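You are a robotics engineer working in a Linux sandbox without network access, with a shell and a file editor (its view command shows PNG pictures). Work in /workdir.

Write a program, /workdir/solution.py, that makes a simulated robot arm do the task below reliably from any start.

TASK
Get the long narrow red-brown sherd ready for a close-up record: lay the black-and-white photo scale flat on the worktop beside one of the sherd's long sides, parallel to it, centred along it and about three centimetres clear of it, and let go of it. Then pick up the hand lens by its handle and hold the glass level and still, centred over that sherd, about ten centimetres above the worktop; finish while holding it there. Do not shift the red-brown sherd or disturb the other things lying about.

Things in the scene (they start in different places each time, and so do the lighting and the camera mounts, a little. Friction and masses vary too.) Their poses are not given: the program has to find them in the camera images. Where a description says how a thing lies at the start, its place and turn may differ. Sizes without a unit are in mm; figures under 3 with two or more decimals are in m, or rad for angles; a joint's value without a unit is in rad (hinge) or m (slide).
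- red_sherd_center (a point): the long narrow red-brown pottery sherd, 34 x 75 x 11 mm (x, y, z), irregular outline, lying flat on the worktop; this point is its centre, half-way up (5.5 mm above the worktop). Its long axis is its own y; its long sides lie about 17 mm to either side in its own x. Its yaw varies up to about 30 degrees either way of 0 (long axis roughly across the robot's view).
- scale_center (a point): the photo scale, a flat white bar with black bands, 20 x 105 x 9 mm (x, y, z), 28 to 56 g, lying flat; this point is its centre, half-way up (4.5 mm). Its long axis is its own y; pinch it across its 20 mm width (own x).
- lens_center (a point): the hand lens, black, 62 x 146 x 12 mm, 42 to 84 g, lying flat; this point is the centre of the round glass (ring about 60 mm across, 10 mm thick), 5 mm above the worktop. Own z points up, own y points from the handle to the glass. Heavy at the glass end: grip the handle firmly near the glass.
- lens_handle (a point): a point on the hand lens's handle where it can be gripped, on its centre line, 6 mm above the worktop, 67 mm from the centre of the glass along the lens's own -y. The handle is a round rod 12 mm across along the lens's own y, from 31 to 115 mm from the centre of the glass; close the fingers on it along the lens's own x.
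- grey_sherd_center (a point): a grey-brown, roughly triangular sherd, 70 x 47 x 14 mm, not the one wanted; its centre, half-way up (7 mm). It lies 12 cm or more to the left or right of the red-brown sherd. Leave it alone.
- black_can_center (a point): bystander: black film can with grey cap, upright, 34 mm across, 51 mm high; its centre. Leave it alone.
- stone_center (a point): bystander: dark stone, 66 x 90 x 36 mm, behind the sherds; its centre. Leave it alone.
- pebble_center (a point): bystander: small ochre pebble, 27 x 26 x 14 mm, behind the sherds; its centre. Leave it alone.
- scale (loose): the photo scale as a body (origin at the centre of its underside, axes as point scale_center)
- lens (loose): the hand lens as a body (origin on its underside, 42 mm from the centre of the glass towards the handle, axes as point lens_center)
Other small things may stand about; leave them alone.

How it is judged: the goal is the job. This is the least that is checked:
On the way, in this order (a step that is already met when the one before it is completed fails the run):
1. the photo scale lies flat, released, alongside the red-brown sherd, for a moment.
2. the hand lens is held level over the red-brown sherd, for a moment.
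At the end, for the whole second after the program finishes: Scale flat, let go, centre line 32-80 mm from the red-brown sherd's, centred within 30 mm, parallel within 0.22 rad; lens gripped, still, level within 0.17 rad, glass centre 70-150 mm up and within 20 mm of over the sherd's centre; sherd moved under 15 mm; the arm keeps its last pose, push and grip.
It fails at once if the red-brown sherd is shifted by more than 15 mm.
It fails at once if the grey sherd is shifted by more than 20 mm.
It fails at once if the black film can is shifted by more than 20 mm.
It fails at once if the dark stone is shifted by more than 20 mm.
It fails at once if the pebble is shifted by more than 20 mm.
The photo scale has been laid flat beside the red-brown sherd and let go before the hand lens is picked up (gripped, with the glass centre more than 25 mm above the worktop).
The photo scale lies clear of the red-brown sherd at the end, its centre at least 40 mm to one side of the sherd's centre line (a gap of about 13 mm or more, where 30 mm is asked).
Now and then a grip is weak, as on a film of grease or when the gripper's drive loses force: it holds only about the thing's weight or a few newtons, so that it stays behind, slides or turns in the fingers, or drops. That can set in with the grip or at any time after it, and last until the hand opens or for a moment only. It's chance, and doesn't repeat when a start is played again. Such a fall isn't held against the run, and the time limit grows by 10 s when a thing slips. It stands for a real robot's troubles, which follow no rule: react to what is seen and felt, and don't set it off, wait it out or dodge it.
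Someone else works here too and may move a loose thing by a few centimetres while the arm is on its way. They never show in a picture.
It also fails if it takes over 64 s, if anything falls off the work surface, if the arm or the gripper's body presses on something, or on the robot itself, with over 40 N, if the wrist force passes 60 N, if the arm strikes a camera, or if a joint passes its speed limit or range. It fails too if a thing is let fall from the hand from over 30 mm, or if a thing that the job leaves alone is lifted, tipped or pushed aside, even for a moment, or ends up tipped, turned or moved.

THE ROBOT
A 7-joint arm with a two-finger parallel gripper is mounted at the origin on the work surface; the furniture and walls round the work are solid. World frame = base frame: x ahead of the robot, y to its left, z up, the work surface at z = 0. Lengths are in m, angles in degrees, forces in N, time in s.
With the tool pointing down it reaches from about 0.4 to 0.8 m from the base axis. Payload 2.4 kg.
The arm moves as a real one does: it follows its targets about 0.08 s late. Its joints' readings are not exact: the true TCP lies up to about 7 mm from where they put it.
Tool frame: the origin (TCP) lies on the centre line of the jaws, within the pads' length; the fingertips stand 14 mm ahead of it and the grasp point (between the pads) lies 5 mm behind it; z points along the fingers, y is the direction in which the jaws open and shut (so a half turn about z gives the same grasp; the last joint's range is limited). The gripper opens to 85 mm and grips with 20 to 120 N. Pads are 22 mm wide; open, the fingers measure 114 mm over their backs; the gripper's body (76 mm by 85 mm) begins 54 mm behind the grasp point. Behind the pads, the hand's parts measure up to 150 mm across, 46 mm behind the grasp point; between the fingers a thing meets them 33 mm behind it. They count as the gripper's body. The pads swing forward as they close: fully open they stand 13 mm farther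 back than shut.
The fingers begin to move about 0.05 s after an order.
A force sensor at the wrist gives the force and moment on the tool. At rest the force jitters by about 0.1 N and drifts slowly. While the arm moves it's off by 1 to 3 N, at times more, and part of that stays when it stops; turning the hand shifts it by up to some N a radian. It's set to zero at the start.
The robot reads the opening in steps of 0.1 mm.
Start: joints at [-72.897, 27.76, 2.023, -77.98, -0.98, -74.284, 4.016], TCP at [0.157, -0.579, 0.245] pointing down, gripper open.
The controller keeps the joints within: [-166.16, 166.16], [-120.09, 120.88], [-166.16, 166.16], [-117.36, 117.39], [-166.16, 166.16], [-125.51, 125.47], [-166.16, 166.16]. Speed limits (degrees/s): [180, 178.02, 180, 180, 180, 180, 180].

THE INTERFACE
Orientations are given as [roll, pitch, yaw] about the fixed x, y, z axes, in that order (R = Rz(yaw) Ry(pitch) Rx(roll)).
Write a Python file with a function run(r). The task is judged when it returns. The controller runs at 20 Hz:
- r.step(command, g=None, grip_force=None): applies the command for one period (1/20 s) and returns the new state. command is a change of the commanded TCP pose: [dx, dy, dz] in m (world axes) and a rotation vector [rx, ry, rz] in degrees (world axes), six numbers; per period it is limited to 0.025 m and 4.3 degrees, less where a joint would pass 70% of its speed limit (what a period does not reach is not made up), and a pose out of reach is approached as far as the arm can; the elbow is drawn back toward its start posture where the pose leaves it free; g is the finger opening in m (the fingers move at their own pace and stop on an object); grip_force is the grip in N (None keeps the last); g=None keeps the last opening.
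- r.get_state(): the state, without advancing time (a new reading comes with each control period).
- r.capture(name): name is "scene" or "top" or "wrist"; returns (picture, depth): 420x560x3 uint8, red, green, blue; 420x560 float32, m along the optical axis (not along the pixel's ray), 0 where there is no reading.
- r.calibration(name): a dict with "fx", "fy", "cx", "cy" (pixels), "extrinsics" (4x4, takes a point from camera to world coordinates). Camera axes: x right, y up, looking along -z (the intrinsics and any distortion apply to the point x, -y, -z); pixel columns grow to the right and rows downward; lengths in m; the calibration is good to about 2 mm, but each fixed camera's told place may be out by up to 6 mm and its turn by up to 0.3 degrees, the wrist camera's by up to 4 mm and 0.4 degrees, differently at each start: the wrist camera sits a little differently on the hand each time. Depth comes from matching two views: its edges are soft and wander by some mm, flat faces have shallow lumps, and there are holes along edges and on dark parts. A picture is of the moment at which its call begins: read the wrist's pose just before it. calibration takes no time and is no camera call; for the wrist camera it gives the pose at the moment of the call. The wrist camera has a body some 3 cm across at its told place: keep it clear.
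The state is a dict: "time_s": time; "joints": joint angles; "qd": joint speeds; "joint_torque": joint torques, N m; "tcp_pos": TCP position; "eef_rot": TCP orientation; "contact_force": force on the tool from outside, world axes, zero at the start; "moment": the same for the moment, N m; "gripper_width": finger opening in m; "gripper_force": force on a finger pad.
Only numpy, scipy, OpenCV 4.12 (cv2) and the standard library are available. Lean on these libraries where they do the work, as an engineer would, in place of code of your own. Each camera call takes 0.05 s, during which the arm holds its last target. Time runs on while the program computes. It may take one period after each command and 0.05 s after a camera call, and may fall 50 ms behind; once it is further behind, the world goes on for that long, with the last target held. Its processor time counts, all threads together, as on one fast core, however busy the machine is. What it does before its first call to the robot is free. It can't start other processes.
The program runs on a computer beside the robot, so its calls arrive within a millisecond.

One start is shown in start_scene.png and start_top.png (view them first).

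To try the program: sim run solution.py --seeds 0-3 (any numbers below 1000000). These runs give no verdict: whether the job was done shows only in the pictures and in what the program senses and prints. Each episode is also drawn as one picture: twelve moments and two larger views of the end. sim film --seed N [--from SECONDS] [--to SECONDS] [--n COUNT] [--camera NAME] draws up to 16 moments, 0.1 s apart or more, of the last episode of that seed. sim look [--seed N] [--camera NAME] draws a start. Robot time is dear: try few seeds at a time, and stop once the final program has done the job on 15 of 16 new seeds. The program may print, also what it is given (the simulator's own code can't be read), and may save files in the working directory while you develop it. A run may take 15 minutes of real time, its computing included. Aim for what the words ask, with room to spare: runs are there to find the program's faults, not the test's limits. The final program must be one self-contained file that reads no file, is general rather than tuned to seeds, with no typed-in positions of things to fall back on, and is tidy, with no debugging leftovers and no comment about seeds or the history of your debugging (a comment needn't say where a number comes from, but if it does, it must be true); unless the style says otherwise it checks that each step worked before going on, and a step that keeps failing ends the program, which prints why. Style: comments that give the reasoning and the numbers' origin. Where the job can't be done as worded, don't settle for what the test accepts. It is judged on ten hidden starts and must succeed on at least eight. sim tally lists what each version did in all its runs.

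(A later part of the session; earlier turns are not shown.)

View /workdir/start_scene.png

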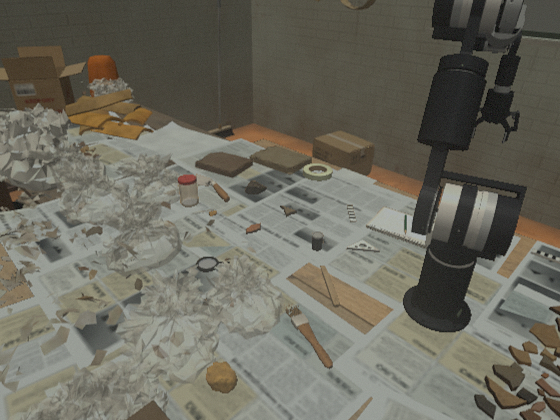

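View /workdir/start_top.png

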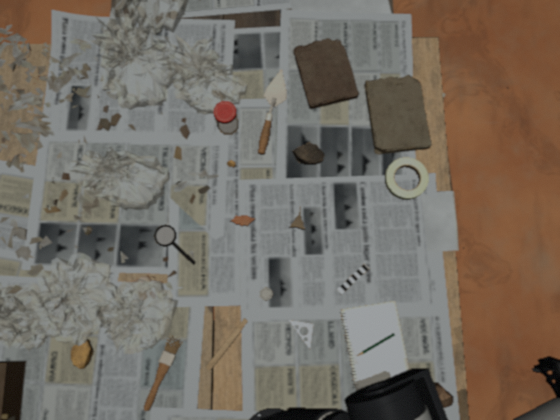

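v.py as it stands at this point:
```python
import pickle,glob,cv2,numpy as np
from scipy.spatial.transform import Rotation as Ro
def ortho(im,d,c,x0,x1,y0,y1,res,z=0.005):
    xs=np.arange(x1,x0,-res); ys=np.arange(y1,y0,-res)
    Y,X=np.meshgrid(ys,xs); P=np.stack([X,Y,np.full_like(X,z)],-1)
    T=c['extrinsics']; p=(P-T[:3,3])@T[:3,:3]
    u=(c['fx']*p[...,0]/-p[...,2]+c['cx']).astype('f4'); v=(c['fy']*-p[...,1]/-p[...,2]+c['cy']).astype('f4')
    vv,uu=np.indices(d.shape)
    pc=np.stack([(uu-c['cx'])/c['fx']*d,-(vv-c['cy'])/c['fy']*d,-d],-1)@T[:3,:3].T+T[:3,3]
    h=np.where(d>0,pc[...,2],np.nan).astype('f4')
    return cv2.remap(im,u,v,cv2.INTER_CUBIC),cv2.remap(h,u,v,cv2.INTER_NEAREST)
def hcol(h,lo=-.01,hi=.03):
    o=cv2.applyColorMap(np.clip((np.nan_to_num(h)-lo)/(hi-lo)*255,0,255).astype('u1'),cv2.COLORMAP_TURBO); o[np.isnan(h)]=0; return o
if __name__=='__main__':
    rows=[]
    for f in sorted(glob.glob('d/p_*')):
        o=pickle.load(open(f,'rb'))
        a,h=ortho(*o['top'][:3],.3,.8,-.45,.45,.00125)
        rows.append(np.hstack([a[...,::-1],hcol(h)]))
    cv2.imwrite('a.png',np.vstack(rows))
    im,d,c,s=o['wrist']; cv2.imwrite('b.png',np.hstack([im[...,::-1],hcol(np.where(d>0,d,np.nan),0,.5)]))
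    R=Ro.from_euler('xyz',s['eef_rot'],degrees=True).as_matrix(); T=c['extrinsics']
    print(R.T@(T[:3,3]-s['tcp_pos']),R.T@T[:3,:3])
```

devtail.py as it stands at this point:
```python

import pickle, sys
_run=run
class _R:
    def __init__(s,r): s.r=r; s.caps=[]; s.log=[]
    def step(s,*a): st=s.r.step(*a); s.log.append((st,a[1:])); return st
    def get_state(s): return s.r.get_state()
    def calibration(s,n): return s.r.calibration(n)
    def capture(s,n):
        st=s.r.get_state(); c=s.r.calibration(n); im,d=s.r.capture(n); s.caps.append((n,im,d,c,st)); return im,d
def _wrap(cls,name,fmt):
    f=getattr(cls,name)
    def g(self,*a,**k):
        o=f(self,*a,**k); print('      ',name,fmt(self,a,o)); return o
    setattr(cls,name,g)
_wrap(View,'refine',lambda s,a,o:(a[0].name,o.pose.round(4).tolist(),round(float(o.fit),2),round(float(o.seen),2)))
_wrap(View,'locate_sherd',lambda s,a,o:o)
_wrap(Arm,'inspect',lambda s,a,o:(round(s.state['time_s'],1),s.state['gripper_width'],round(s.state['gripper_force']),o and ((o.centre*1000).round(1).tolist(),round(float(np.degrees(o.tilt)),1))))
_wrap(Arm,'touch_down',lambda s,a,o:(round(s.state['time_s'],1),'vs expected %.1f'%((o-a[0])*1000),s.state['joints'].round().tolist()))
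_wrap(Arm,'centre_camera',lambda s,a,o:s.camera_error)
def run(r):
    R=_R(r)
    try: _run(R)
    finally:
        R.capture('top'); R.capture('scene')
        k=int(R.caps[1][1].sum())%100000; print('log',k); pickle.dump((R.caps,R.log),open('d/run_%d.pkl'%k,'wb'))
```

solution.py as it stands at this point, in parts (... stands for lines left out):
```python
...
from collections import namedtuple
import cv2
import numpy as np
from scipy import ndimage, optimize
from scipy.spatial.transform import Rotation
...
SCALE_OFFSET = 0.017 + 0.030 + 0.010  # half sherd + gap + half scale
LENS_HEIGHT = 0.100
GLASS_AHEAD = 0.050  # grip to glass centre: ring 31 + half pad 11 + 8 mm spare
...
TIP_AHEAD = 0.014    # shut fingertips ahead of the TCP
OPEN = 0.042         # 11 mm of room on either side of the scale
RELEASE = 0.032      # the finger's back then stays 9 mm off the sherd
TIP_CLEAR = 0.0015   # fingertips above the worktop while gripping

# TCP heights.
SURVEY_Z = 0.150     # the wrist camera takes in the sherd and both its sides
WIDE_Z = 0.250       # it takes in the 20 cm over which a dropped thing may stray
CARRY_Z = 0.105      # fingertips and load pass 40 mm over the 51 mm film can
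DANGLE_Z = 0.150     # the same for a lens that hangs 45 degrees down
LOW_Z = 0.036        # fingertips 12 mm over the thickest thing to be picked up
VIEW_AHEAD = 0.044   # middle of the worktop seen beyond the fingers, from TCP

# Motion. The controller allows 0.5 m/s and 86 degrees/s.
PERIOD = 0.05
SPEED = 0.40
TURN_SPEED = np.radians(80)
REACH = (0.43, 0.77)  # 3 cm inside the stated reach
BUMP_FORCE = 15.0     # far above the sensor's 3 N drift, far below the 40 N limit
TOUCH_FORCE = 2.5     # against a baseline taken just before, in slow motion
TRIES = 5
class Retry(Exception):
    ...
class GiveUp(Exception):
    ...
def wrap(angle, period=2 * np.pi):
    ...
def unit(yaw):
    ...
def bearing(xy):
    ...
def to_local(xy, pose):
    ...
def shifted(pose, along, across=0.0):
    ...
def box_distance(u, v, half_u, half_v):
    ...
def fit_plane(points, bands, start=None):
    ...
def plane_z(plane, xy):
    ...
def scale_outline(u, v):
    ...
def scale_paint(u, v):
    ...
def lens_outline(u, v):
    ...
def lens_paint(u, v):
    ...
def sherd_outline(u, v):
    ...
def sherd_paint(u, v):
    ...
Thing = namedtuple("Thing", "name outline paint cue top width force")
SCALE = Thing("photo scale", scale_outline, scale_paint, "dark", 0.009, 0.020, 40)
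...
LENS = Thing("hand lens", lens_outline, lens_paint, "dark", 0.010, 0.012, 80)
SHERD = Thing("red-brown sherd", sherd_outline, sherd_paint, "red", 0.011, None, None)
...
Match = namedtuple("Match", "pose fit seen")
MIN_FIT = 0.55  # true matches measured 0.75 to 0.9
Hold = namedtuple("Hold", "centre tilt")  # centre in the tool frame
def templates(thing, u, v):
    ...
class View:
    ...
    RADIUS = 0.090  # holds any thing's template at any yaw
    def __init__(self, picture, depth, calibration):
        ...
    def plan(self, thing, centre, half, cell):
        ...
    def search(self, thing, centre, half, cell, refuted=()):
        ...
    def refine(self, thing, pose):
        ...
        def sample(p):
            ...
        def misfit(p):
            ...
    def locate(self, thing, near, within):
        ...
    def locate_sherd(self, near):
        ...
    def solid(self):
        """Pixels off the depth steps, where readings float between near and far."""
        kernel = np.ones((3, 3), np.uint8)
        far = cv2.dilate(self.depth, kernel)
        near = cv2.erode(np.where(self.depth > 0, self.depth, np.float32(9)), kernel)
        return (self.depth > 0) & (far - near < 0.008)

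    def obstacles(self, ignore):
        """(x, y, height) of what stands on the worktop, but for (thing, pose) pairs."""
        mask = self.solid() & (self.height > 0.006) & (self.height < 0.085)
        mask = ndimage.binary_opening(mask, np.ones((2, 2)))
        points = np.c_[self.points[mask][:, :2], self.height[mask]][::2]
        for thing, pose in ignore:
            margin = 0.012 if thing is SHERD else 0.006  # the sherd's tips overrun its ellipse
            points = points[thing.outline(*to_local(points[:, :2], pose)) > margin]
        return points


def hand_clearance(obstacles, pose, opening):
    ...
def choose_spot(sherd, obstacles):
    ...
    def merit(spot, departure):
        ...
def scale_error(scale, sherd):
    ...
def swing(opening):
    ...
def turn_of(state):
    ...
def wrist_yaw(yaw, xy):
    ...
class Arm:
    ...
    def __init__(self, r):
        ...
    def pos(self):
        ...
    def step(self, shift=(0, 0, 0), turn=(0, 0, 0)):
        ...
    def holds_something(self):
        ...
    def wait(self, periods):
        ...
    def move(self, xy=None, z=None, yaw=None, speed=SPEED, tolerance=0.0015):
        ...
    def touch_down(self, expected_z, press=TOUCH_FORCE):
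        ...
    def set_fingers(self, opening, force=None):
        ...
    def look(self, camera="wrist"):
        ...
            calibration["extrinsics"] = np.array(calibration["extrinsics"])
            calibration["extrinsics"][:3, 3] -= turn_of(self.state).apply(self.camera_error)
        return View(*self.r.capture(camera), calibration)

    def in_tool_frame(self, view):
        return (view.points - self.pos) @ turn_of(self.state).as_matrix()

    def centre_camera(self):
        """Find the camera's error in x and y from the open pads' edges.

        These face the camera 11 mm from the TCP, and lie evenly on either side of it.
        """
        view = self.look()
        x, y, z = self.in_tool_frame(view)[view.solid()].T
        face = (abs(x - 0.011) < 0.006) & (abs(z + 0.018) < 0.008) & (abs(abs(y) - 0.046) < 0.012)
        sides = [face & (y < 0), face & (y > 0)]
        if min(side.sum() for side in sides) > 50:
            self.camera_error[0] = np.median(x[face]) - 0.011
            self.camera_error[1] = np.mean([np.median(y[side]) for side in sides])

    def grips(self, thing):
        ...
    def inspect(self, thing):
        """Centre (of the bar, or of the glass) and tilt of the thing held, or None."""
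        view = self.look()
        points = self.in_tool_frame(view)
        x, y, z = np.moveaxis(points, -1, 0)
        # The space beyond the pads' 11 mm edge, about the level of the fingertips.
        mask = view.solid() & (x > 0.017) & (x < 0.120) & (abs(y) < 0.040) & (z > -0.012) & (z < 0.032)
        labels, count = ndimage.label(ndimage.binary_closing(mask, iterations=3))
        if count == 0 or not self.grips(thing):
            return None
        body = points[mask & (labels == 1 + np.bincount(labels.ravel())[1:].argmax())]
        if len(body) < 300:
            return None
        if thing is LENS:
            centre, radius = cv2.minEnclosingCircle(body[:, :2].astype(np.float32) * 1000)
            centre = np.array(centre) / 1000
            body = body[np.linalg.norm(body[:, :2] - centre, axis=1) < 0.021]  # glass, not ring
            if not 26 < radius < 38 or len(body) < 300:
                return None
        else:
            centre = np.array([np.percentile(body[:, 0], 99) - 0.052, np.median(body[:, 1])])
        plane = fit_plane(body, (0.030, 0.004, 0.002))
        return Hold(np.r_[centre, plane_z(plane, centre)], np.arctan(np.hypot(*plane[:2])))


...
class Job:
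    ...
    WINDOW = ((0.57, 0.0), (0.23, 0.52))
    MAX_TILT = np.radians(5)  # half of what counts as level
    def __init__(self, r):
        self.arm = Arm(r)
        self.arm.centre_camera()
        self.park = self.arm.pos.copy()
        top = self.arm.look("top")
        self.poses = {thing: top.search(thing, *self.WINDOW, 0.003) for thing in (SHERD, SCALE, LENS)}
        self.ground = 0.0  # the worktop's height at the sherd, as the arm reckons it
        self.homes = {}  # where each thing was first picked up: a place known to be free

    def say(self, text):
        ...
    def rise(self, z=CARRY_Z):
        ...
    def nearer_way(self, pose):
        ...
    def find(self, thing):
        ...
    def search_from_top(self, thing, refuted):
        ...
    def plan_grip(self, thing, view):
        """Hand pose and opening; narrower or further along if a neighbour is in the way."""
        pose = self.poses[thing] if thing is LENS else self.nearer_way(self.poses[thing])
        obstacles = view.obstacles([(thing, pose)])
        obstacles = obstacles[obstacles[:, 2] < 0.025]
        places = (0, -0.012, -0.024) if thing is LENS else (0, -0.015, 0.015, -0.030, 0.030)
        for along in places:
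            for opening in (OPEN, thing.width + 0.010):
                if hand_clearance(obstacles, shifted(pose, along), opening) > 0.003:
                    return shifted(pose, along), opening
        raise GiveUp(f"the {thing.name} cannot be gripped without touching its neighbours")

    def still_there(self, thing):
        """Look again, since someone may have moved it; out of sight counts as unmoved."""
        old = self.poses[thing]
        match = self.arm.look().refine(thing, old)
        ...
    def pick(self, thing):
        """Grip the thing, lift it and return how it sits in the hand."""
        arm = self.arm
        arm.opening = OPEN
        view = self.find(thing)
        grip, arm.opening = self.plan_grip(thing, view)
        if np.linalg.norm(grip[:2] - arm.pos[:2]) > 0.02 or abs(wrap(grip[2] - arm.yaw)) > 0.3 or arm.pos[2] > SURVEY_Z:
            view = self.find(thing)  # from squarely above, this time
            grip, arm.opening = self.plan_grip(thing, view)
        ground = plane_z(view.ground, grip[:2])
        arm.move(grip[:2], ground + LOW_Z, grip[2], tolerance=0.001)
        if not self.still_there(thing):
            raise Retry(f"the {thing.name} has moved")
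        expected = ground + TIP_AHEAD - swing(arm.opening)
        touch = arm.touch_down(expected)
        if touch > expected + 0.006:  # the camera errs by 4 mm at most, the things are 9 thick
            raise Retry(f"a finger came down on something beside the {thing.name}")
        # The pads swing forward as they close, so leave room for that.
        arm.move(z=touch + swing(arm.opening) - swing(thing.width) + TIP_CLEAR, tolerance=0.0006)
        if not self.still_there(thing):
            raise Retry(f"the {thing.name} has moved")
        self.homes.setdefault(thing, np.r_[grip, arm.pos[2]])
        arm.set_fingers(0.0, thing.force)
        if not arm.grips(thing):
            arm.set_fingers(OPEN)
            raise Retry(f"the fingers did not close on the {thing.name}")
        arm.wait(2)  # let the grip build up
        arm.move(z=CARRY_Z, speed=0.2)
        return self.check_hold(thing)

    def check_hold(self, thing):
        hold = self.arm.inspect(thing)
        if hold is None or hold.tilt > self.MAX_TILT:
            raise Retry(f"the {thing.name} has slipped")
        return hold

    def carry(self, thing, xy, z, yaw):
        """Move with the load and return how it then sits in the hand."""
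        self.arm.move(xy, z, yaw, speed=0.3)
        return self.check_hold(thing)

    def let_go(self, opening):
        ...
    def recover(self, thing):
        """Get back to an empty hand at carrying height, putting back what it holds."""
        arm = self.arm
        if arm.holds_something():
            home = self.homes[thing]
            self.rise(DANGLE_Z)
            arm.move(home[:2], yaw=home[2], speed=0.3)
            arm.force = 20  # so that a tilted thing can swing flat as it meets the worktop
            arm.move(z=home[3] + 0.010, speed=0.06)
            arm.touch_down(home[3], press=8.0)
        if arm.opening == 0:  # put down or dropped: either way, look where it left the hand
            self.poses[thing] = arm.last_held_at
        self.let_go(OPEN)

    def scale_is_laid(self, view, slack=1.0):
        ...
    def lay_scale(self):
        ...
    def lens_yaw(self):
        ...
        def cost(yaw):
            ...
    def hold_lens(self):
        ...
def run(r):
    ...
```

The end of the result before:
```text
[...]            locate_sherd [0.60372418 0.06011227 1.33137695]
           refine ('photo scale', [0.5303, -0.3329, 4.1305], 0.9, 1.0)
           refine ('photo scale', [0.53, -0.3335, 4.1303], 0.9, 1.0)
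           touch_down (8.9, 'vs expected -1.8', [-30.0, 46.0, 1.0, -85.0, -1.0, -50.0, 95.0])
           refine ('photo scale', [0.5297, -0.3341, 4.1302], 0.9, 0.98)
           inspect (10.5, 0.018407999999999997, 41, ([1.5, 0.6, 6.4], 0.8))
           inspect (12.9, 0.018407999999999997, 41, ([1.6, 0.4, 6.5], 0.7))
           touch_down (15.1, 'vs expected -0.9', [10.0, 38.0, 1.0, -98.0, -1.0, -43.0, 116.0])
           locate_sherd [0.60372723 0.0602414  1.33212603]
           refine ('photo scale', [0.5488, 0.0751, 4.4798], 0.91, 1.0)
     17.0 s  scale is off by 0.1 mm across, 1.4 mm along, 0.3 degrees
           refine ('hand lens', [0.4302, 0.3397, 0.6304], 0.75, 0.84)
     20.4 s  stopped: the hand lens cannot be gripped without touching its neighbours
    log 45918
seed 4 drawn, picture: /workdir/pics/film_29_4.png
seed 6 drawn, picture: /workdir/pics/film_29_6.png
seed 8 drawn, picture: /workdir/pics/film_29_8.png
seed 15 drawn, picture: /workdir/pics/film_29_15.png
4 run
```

```bash
cd /workdir; cat > t3.py <<'E'
from v import *
import solution as S
for k,t in ((54496,-.5),(53677,.4),(88279,4.5),(12572,-1.7),(36840,.3),(45918,-1.8)):
    caps,log=pickle.load(open(f'd/run_{k}.pkl','rb')); n,im,d,c,st=caps[0]; W=S.View(im,d,c)
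    x,y,z=((W.points-st['tcp_pos'])@S.turn_of(st).as_matrix())[W.solid()].T
    m=(abs(x-.011)<.006)&(abs(abs(y)-.046)<.012)&(z>-.02)&(z<.015); x0=np.median(x[m]); m&=abs(x-x0)<.0015
    print(k,t,m.sum(),[(np.percentile(z[m],q)*1000-t).round(1) for q in (90,97,99)])
A=[]
for k,i in ((36840,6),(45918,-3),(12572,-8)):
    caps,log=pickle.load(open(f'd/run_{k}.pkl','rb')); n,im,d,c,st=caps[i]; W=S.View(im,d,c); A.append(np.vstack([im[...,::-1],hcol(W.height,0,.1)]))
cv2.imwrite('a.png',np.hstack(A))
E
python3 t3.py
```

View /workdir/a.png

```text
54496 -0.5 664 [np.float64(-6.0), np.float64(-4.5), np.float64(-3.4)]
53677 0.4 707 [np.float64(-6.5), np.float64(-4.9), np.float64(-4.0)]
88279 4.5 901 [np.float64(-7.4), np.float64(-5.5), np.float64(-4.5)]
12572 -1.7 566 [np.float64(-6.3), np.float64(-5.1), np.float64(-4.2)]
36840 0.3 675 [np.float64(-7.4), np.float64(-5.9), np.float64(-5.0)]
45918 -1.8 667 [np.float64(-5.3), np.float64(-3.8), np.float64(-2.1)]
```

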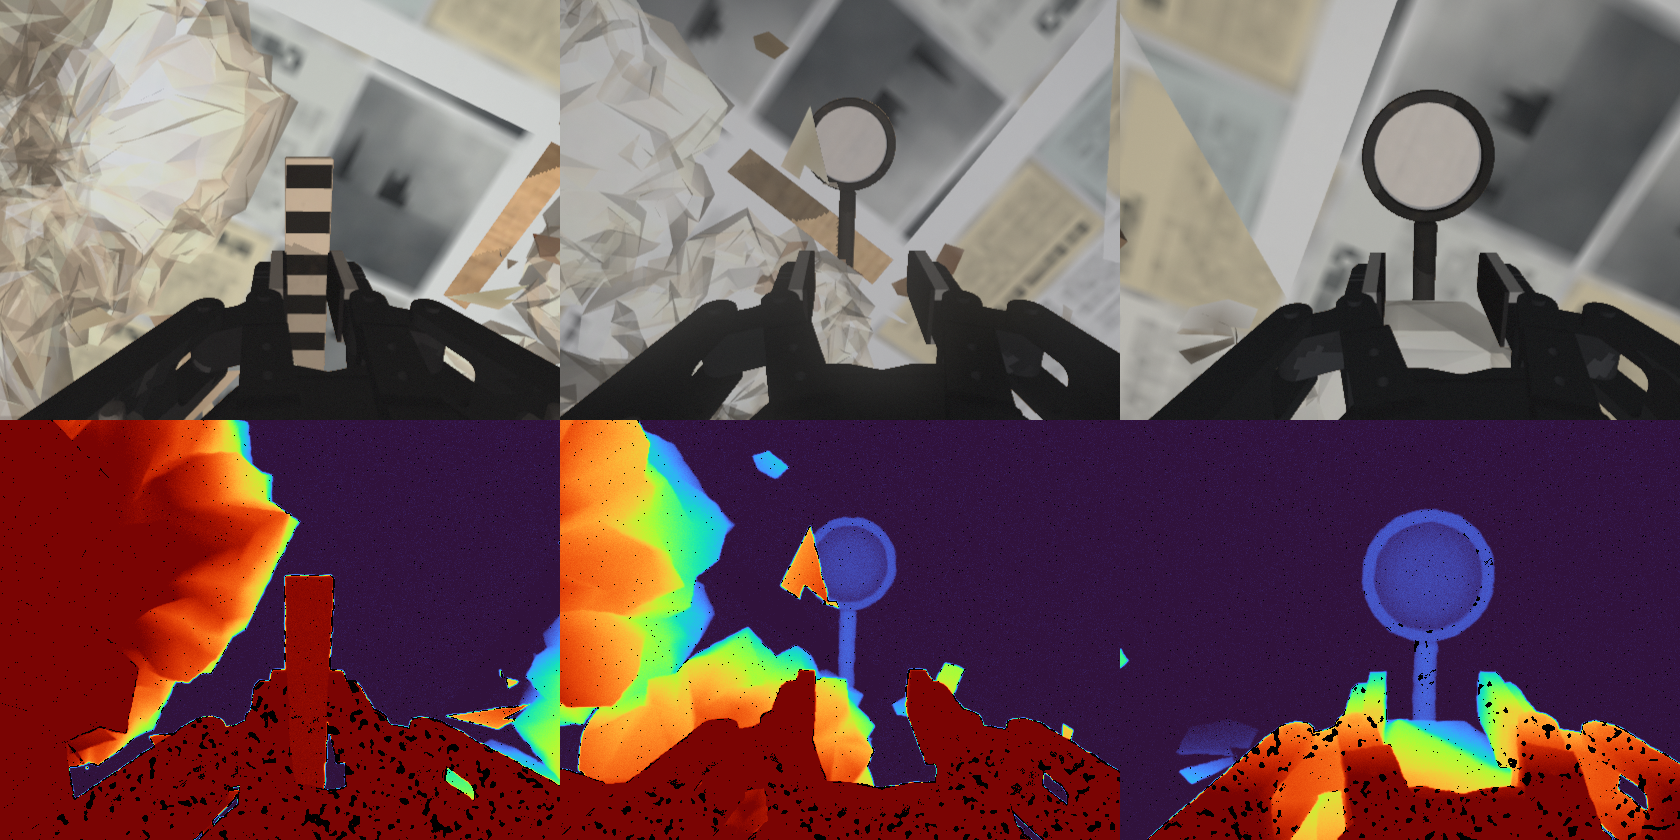

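```bash
cd /workdir; cat > e3.py <<'E'
exec(open('ed.py').read())
between("    def centre_camera","    def grips",'''    def calibrate_camera(self):
        """Find how the wrist camera sits on the hand from the open pads' near edges.

        These stand 11 mm from the TCP and evenly on either side of it. Their last
        clean readings (97th percentile) lie 5 mm behind it, as found by comparing
        pictures with touches of the worktop.
        """
        view = self.look()
        x, y, z = self.in_tool_frame(view)[view.solid()].T
        edge = (abs(x - 0.011) < 0.006) & (abs(abs(y) - 0.046) < 0.012) & (z > -0.020) & (z < 0.015)
        if min((edge & (y < 0)).sum(), (edge & (y > 0)).sum()) < 50:
            return  # the told place, good to 4 mm, will do
        edge &= abs(x - np.median(x[edge])) < 0.0015
        self.camera_error = np.array([np.median(x[edge]) - 0.011,
                                      (np.median(y[edge & (y < 0)]) + np.median(y[edge & (y > 0)])) / 2,
                                      np.percentile(z[edge], 97) + 0.005])

''')
rep("self.arm.centre_camera()","self.arm.calibrate_camera()")
between("        labels, count = ndimage.label(ndimage.binary_closing(mask","        if len(body) < 300",'''        labels, _ = ndimage.label(ndimage.binary_closing(mask, iterations=3))
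        stem = labels[mask & (x < 0.030) & (abs(y) < 0.008) & (labels > 0)]  # what leaves the jaws
        if stem.size == 0 or not self.grips(thing):
            return None
        body = points[mask & (labels == np.bincount(stem).argmax())]
''')
rep("(abs(y) < 0.040) & (z > -0.012) & (z < 0.032)","(z > -0.012) & (z < 0.032)\n        mask &= abs(y) < (0.036 if thing is LENS else 0.014)")
rep("def obstacles(self, ignore):","def obstacles(self, ignore, flat_only=False):")
rep('''        points = np.c_[self.points[mask][:, :2]''','''        if flat_only:  # keep to pieces like the sherds and the pebble, 14 mm high at most
            labels, _ = ndimage.label(mask)
            mask &= ~np.isin(labels, np.unique(labels[mask & (self.height > 0.020)]))
        points = np.c_[self.points[mask][:, :2]''')
between('        """Hand pose and opening; narrower','        raise GiveUp(f"the {thing.name} cannot be gripped','''        """Hand pose and opening; narrower or further along if a neighbour is in the way.

        A thing may lie under the edge of a heap of loose paper. If no grip is clear
        of everything, go in past the paper, under the force guard.
        """
        pose = self.poses[thing] if thing is LENS else self.nearer_way(self.poses[thing])
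        places = (0, -0.010, -0.020) if thing is LENS else (0, -0.015, 0.015, -0.030, 0.030)
        for flat_only in (False, True):
            obstacles = view.obstacles([(thing, pose)], flat_only)
            obstacles = obstacles[obstacles[:, 2] < 0.055]  # the film can is the tallest hard thing
            for along in places:
                for opening in (OPEN, thing.width + 0.012):
                    if hand_clearance(obstacles, shifted(pose, along), opening) > 0.003:
                        return shifted(pose, along), opening
''')
rep('''        arm.move(z=CARRY_Z, speed=0.2)
        return self.check_hold(thing)

    def check_hold(self, thing):
        hold = self.arm.inspect(thing)
        if hold is None or hold.tilt > self.MAX_TILT:
            raise Retry(f"the {thing.name} has slipped")
        return hold
''','''        arm.move(z=CARRY_Z, speed=0.2)
        try:
            return self.check_hold(thing)
        except Retry:
            if not arm.grips(thing):
                raise
            self.rise(DANGLE_Z)  # paper may have spoiled the view: look again above it
            return self.check_hold(thing)

    def check_hold(self, thing):
        hold = self.arm.inspect(thing)
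        if hold is None or hold.tilt > self.MAX_TILT:
            raise Retry(f"the {thing.name} has slipped")
        return hold
''')
rep("DANGLE_Z = 0.150","DANGLE_Z = 0.160")
rep('''            arm.move(z=home[3] + 0.010, speed=0.06)
''','''            arm.move(z=home[3] + 0.075, tolerance=0.004)
            arm.move(z=home[3] + 0.008, speed=0.06)
''')
rep("# the camera errs by 4 mm at most, the things are 9 thick","# the thinnest thing about is 9 mm")
open('solution.py','w').write(s)
E
python3 e3.py; sed -i 's/centre_camera/calibrate_camera/; s/o:s.camera_error)/o:(s.camera_error*1000).round(1))/' devtail.py; cat solution.py devtail.py > dev.py; sim run dev.py --seeds 8,15,12,17,19
```

```text
seed 8: ran (28.93 s, 1.03 s of it while the program computed)
  peaks (forces smoothed over 0.04 s; joint_speed as a share of its limit): {'wrist_N': 12.47, 'joint_speed': 0.35}; upsets: ['scale was moved 16 mm at 4.3 s']
  printed:
           calibrate_camera [-1.3 -1.5 -0.6]
           locate_sherd [0.50531255 0.09260805 1.67516022]
           refine ('photo scale', [0.5606, 0.4091, 5.1346], 0.89, 1.0)
           refine ('photo scale', [0.5604, 0.409, 5.1322], 0.89, 1.0)
           refine ('photo scale', [0.561, 0.4088, 5.136], 0.89, 1.0)
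           touch_down (8.6, 'vs expected 0.8', [34.0, 52.0, 8.0, -72.0, -7.0, -57.0, 109.0])
           refine ('photo scale', [0.5614, 0.4084, 5.1332], 0.87, 0.99)
           inspect (10.2, 0.018407999999999997, 41, ([0.7, 0.3, 9.0], 0.7))
           inspect (12.0, 0.018407999999999997, 41, ([0.7, 0.3, 8.8], 0.7))
           touch_down (14.0, 'vs expected -0.9', [15.0, 40.0, -1.0, -95.0, 1.0, -45.0, 97.0])
           locate_sherd [0.50529078 0.09267317 1.67251021]
           refine ('photo scale', [0.5606, 0.0995, 4.8155], 0.89, 1.0)
     15.7 s  scale is off by 1.2 mm across, 1.1 mm along, 0.1 degrees
           refine ('hand lens', [0.4713, -0.2752, 2.8082], 0.76, 0.99)
           refine ('hand lens', [0.471, -0.2758, 2.8083], 0.73, 0.99)
           touch_down (21.3, 'vs expected 0.5', [-12.0, 44.0, -21.0, -94.0, 20.0, -45.0, 157.0])
           refine ('hand lens', [0.4709, -0.276, 2.8045], 0.75, 0.95)
           inspect (23.0, 0.00832, 78, ([49.0, 1.9, 10.5], 0.5))
           inspect (27.3, 0.00832, 78, ([48.7, 0.8, 10.4], 0.5))
           refine ('photo scale', [0.562, 0.0988, 4.8164], 0.91, 1.0)
     27.3 s  scale is off by 0.0 mm across, 0.3 mm along, 0.1 degrees
           inspect (27.5, 0.00832, 78, ([48.8, 0.5, 10.4], 0.5))
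     27.5 s  done
    log 36840
seed 15: ran (34.32 s, 0.97 s of it while the program computed)
  peaks (forces smoothed over 0.04 s; joint_speed as a share of its limit): {'wrist_N': 11.22, 'joint_speed': 0.55}
  printed:
           calibrate_camera [ 0.3 -3.7 -0.6]
           locate_sherd [0.60430606 0.0604191  1.33249292]
           refine ('photo scale', [0.5312, -0.3324, 4.1302], 0.9, 1.0)
           refine ('photo scale', [0.5305, -0.3335, 4.1317], 0.89, 1.0)
           touch_down (8.8, 'vs expected -1.2', [-30.0, 46.0, 1.0, -85.0, -1.0, -50.0, 95.0])
           refine ('photo scale', [0.5301, -0.3341, 4.1288], 0.89, 0.99)
           inspect (10.5, 0.019552, 13, ([1.8, 0.2, 7.2], 0.8))
           inspect (12.8, 0.019552, 13, ([1.8, 0.1, 7.2], 0.7))
           touch_down (15.3, 'vs expected -3.2', [11.0, 39.0, 1.0, -98.0, -1.0, -43.0, 116.0])
           locate_sherd [0.60434266 0.06060581 1.33403334]
           refine ('photo scale', [0.5499, 0.0752, 4.4769], 0.9, 1.0)
     17.4 s  scale is off by 0.6 mm across, 1.4 mm along, 0.1 degrees
           refine ('hand lens', [0.4294, 0.3397, 0.6221], 0.75, 0.84)
           refine ('hand lens', [0.4299, 0.3397, 0.6244], 0.72, 0.88)
           touch_down (23.5, 'vs expected -1.1', [38.0, 37.0, 5.0, -101.0, -5.0, -42.0, 10.0])
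           refine ('hand lens', [0.43, 0.3397, 0.6144], 0.72, 0.92)
           inspect (25.1, 0.0, 0, None)
     25.1 s  the hand lens has slipped
           refine ('hand lens', [0.4243, 0.3358, 0.6278], 0.76, 0.82)
           refine ('hand lens', [0.4248, 0.3359, 0.6216], 0.72, 0.83)
           touch_down (28.7, 'vs expected -0.9', [42.0, 38.0, -0.0, -100.0, 0.0, -42.0, 6.0])
           refine ('hand lens', [0.4253, 0.3362, 0.6127], 0.72, 0.87)
           inspect (30.3, 0.008216, 78, ([48.6, 0.7, 10.4], 0.9))
           inspect (32.6, 0.008216, 78, ([48.8, 0.3, 10.4], 0.8))
           refine ('photo scale', [0.5502, 0.0742, 4.4761], 0.9, 1.0)
     32.7 s  scale is off by 1.1 mm across, 0.6 mm along, 0.0 degrees
           inspect (32.9, 0.008216, 78, ([48.4, 0.4, 10.4], 0.7))
     32.9 s  done
    log 45918
seed 12: ran (28.4 s, 0.8 s of it while the program computed)
  peaks (forces smoothed over 0.04 s; joint_speed as a share of its limit): {'wrist_N': 12.02, 'joint_speed': 0.36}
  printed:
           calibrate_camera [ 0.8 -0.2 -1.4]
           locate_sherd [ 0.4760576  -0.01853852  1.69716901]
           refine ('photo scale', [0.5515, 0.2458, 6.1564], 0.88, 0.99)
           refine ('photo scale', [0.5514, 0.2453, 6.1559], 0.89, 1.0)
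           touch_down (7.5, 'vs expected -0.1', [22.0, 42.0, 8.0, -91.0, -7.0, -47.0, 40.0])
           refine ('photo scale', [0.5526, 0.2452, 6.1564], 0.88, 0.97)
           inspect (9.1, 0.018407999999999997, 41, ([-0.5, -0.1, 7.9], 0.7))
           inspect (10.9, 0.018407999999999997, 41, ([-0.5, 0.1, 7.9], 0.6))
           touch_down (13.1, 'vs expected -1.9', [7.0, 38.0, -6.0, -100.0, 6.0, -42.0, 80.0])
           locate_sherd [ 0.47604701 -0.01844512  1.6968041 ]
           refine ('photo scale', [0.5324, -0.0118, 4.8437], 0.9, 1.0)
     14.8 s  scale is off by 0.3 mm across, 0.5 mm along, 0.3 degrees
           refine ('hand lens', [0.5568, -0.2648, 2.9483], 0.75, 1.0)
           refine ('hand lens', [0.5569, -0.2651, 2.9443], 0.75, 1.0)
           touch_down (20.4, 'vs expected 0.1', [-11.0, 50.0, -18.0, -82.0, 17.0, -51.0, 157.0])
           refine ('hand lens', [0.5566, -0.2652, 2.9429], 0.75, 0.95)
           inspect (22.4, 0.008216, 78, ([49.6, 0.9, 10.4], 0.9))
           inspect (26.7, 0.008216, 78, ([49.5, 0.7, 10.4], 0.8))
           refine ('photo scale', [0.5327, -0.0116, 4.8404], 0.9, 1.0)
     26.8 s  scale is off by 0.1 mm across, 0.3 mm along, 0.1 degrees
           inspect (26.9, 0.008216, 78, ([49.5, 0.5, 10.4], 0.9))
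     26.9 s  done
    log 40084
seed 17: stopped at 71.53 s: the program stopped with an error, or used up its computing time (71.53 s, 1.88 s of it while the program computed)
  peaks (forces smoothed over 0.04 s; joint_speed as a share of its limit): {'wrist_N': 26.85, 'joint_speed': 0.47}
  printed:
    Traceback (most recent call last):
      File "/workdir/dev.py", line 780, in run
        k=int(R.caps[1][1].sum())%100000; print('log',k); pickle.dump((R.caps,R.log),open('d/run_%d.pkl'%k,'wb'))
                                                          ~~~~~~~~~~~^^^^^^^^^^^^^^^^^^^^^^^^^^^^^^^^^^^^^^^^^^^^
    OSError: [Errno 27] File too large
           calibrate_camera [ 1.6 -0.3 -0.5]
           locate_sherd [ 0.70172346 -0.04340677  1.10660391]
           refine ('photo scale', [0.5041, 0.2896, 4.8798], 0.9, 1.0)
           refine ('photo scale', [0.5043, 0.2893, 4.8803], 0.89, 1.0)
           refine ('photo scale', [0.505, 0.2884, 4.8753], 0.87, 0.85)
           touch_down (8.7, 'vs expected -0.8', [29.0, 40.0, 3.0, -96.0, -3.0, -44.0, 113.0])
           refine ('photo scale', [0.5051, 0.2885, 4.8801], 0.86, 0.68)
           inspect (10.3, 0.018407999999999997, 41, ([-28.5, -0.4, -2.9], 11.6))
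           inspect (10.9, 0.018407999999999997, 41, ([-28.6, -0.7, -2.7], 11.3))
     10.9 s  the photo scale has slipped
           touch_down (14.7, 'vs expected 0.7', [31.0, 40.0, -0.0, -95.0, 0.0, -45.0, 111.0])
           refine ('photo scale', [0.5043, 0.2886, 4.8774], 0.88, 0.99)
           refine ('photo scale', [0.504, 0.289, 4.8761], 0.89, 1.0)
           refine ('photo scale', [0.5049, 0.2879, 4.8741], 0.88, 0.86)
           touch_down (19.8, 'vs expected -0.7', [31.0, 41.0, -0.0, -95.0, 0.0, -44.0, 111.0])
           refine ('photo scale', [0.5051, 0.2878, 4.8715], 0.86, 0.69)
           inspect (21.5, 0.018407999999999997, 41, ([-27.9, -0.2, -1.6], 10.9))
           inspect (22.2, 0.018407999999999997, 41, ([-27.9, -0.3, -0.9], 10.0))
     22.2 s  the photo scale has slipped
           touch_down (25.8, 'vs expected 1.3', [31.0, 40.0, -0.0, -95.0, 0.0, -45.0, 111.0])
           refine ('photo scale', [0.5029, 0.2872, 4.8692], 0.89, 1.0)
           refine ('photo scale', [0.5025, 0.2872, 4.8701], 0.89, 1.0)
           refine ('photo scale', [0.5035, 0.2862, 4.868], 0.89, 0.86)
           touch_down (30.5, 'vs expected -0.6', [31.0, 40.0, -1.0, -95.0, 1.0, -44.0, 111.0])
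           refine ('photo scale', [0.5038, 0.2858, 4.8646], 0.86, 0.69)
           inspect (32.3, 0.018407999999999997, 41, ([-27.3, -0.6, 1.1], 7.5))
           inspect (32.9, 0.018407999999999997, 41, ([-27.3, -0.3, 1.0], 7.7))
     32.9 s  the photo scale has slipped
           touch_down (36.6, 'vs expected 1.2', [31.0, 40.0, -0.0, -95.0, 0.0, -45.0, 111.0])
           refine ('photo scale', [0.5042, 0.2874, 4.8746], 0.88, 1.0)
           refine ('photo scale', [0.504, 0.2878, 4.8725], 0.89, 1.0)
           refine ('photo scale', [0.505, 0.2861, 4.8764], 0.88, 0.85)
           touch_down (41.3, 'vs expected -0.6', [31.0, 41.0, -0.0, -95.0, 0.0, -44.0, 111.0])
           refine ('photo scale', [0.5051, 0.2865, 4.8729], 0.86, 0.68)
           inspect (43.1, 0.018407999999999997, 41, ([-26.8, 0.1, 1.8], 6.9))
           inspect (43.7, 0.018407999999999997, 41, ([-27.0, -0.7, 1.4], 7.4))
     43.7 s  the photo scale has slipped
           touch_down (47.0, 'vs expected 6.8', [31.0, 40.0, -0.0, -95.0, 0.0, -45.0, 111.0])
           refine ('photo scale', [0.4912, 0.2616, 4.7561], 0.89, 0.99)
           refine ('photo scale', [0.4915, 0.2613, 4.7531], 0.89, 1.0)
           touch_down (51.2, 'vs expected -0.9', [33.0, 40.0, -2.0, -97.0, 2.0, -43.0, 118.0])
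           refine ('photo scale', [0.4917, 0.2606, 4.753], 0.89, 0.96)
           inspect (53.0, 0.018928, 27, ([1.2, -0.1, 7.2], 0.4))
           inspect (55.1, 0.018928, 27, ([1.1, -0.2, 7.3], 0.4))
           touch_down (57.3, 'vs expected -1.6', [1.0, 48.0, 0.0, -79.0, -0.0, -53.0, 118.0])
           locate_sherd [ 0.70179235 -0.04342483  1.10409642]
           refine ('photo scale', [0.6501, -0.0174, 4.249], 0.89, 1.0)
     59.3 s  scale is off by 0.9 mm across, 0.0 mm along, 0.2 degrees
           refine ('hand lens', [0.47, -0.3053, 2.2711], 0.75, 0.99)
           refine ('hand lens', [0.4698, -0.306, 2.2619], 0.74, 0.99)
           touch_down (67.5, 'vs expected -1.2', [-36.0, 38.0, 9.0, -99.0, -8.0, -43.0, -153.0])
           refine ('hand lens', [0.4696, -0.306, 2.2655], 0.74, 0.95)
           inspect (69.1, 0.00832, 78, ([49.7, 0.6, 8.6], 0.6))
           inspect (71.2, 0.00832, 78, ([49.1, -0.3, 8.7], 1.0))
           refine ('photo scale', [0.6508, -0.0165, 4.2465], 0.9, 1.0)
     71.2 s  scale is off by 0.7 mm across, 1.1 mm along, 0.0 degrees
           inspect (71.4, 0.00832, 78, ([49.3, -0.2, 8.7], 1.0))
     71.4 s  done
    log 47188
seed 19: ran (36.79 s, 0.94 s of it while the program computed)
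  peaks (forces smoothed over 0.04 s; joint_speed as a share of its limit): {'wrist_N': 11.2, 'joint_speed': 0.51}
  printed:
           calibrate_camera [-1.7 -2.   1.6]
           locate_sherd [ 0.43927706 -0.06385957 -2.36491718]
           refine ('photo scale', [0.4985, -0.3607, 3.3847], 0.87, 0.99)
           refine ('photo scale', [0.4986, -0.361, 3.388], 0.88, 0.99)
           touch_down (7.2, 'vs expected -0.0', [-33.0, 45.0, 0.0, -87.0, -0.0, -49.0, 133.0])
           refine ('photo scale', [0.4984, -0.3612, 3.3825], 0.87, 0.97)
           inspect (8.8, 0.018303999999999997, 0, ([0.3, 0.3, 21.6], 0.8))
           inspect (10.4, 0.0, 0, None)
     10.4 s  the photo scale has slipped
           refine ('photo scale', [0.4988, -0.3587, 3.3372], 0.89, 1.0)
           refine ('photo scale', [0.4989, -0.359, 3.3382], 0.86, 0.99)
           touch_down (15.0, 'vs expected -0.1', [-32.0, 45.0, -0.0, -87.0, 0.0, -48.0, 136.0])
           refine ('photo scale', [0.499, -0.3592, 3.3407], 0.86, 0.97)
           inspect (16.6, 0.018407999999999997, 41, ([-0.3, 0.1, 7.5], 0.3))
           inspect (18.1, 0.018407999999999997, 41, ([-0.3, 0.1, 7.5], 0.4))
           touch_down (20.4, 'vs expected -1.4', [-8.0, 33.0, -0.0, -109.0, 0.0, -38.0, 127.0])
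           locate_sherd [ 0.43941595 -0.06388769 -2.36494995]
           refine ('photo scale', [0.479, -0.1043, 3.918], 0.9, 1.0)
     22.5 s  scale is off by 0.4 mm across, 0.1 mm along, 0.0 degrees
           refine ('hand lens', [0.5301, 0.3267, 1.5608], 0.79, 1.0)
           refine ('hand lens', [0.5306, 0.3258, 1.5613], 0.79, 1.0)
           touch_down (30.1, 'vs expected -0.1', [29.0, 44.0, 9.0, -88.0, -9.0, -49.0, -48.0])
           refine ('hand lens', [0.5306, 0.326, 1.5576], 0.79, 0.95)
           inspect (31.7, 0.008216, 78, ([48.3, 0.1, 10.0], 0.6))
           inspect (35.1, 0.008216, 78, ([48.3, 1.1, 10.0], 1.0))
           refine ('photo scale', [0.48, -0.1048, 3.9191], 0.9, 1.0)
     35.2 s  scale is off by 0.6 mm across, 0.3 mm along, 0.0 degrees
           inspect (35.3, 0.008216, 78, ([48.4, 1.1, 10.0], 1.0))
     35.3 s  done
    log 19156
seed 8 drawn, picture: /workdir/pics/film_34_8.png
seed 12 drawn, picture: /workdir/pics/film_34_12.png
seed 15 drawn, picture: /workdir/pics/film_34_15.png
seed 17 drawn, picture: /workdir/pics/film_34_17.png
seed 19 drawn, picture: /workdir/pics/film_34_19.png
5 run
```

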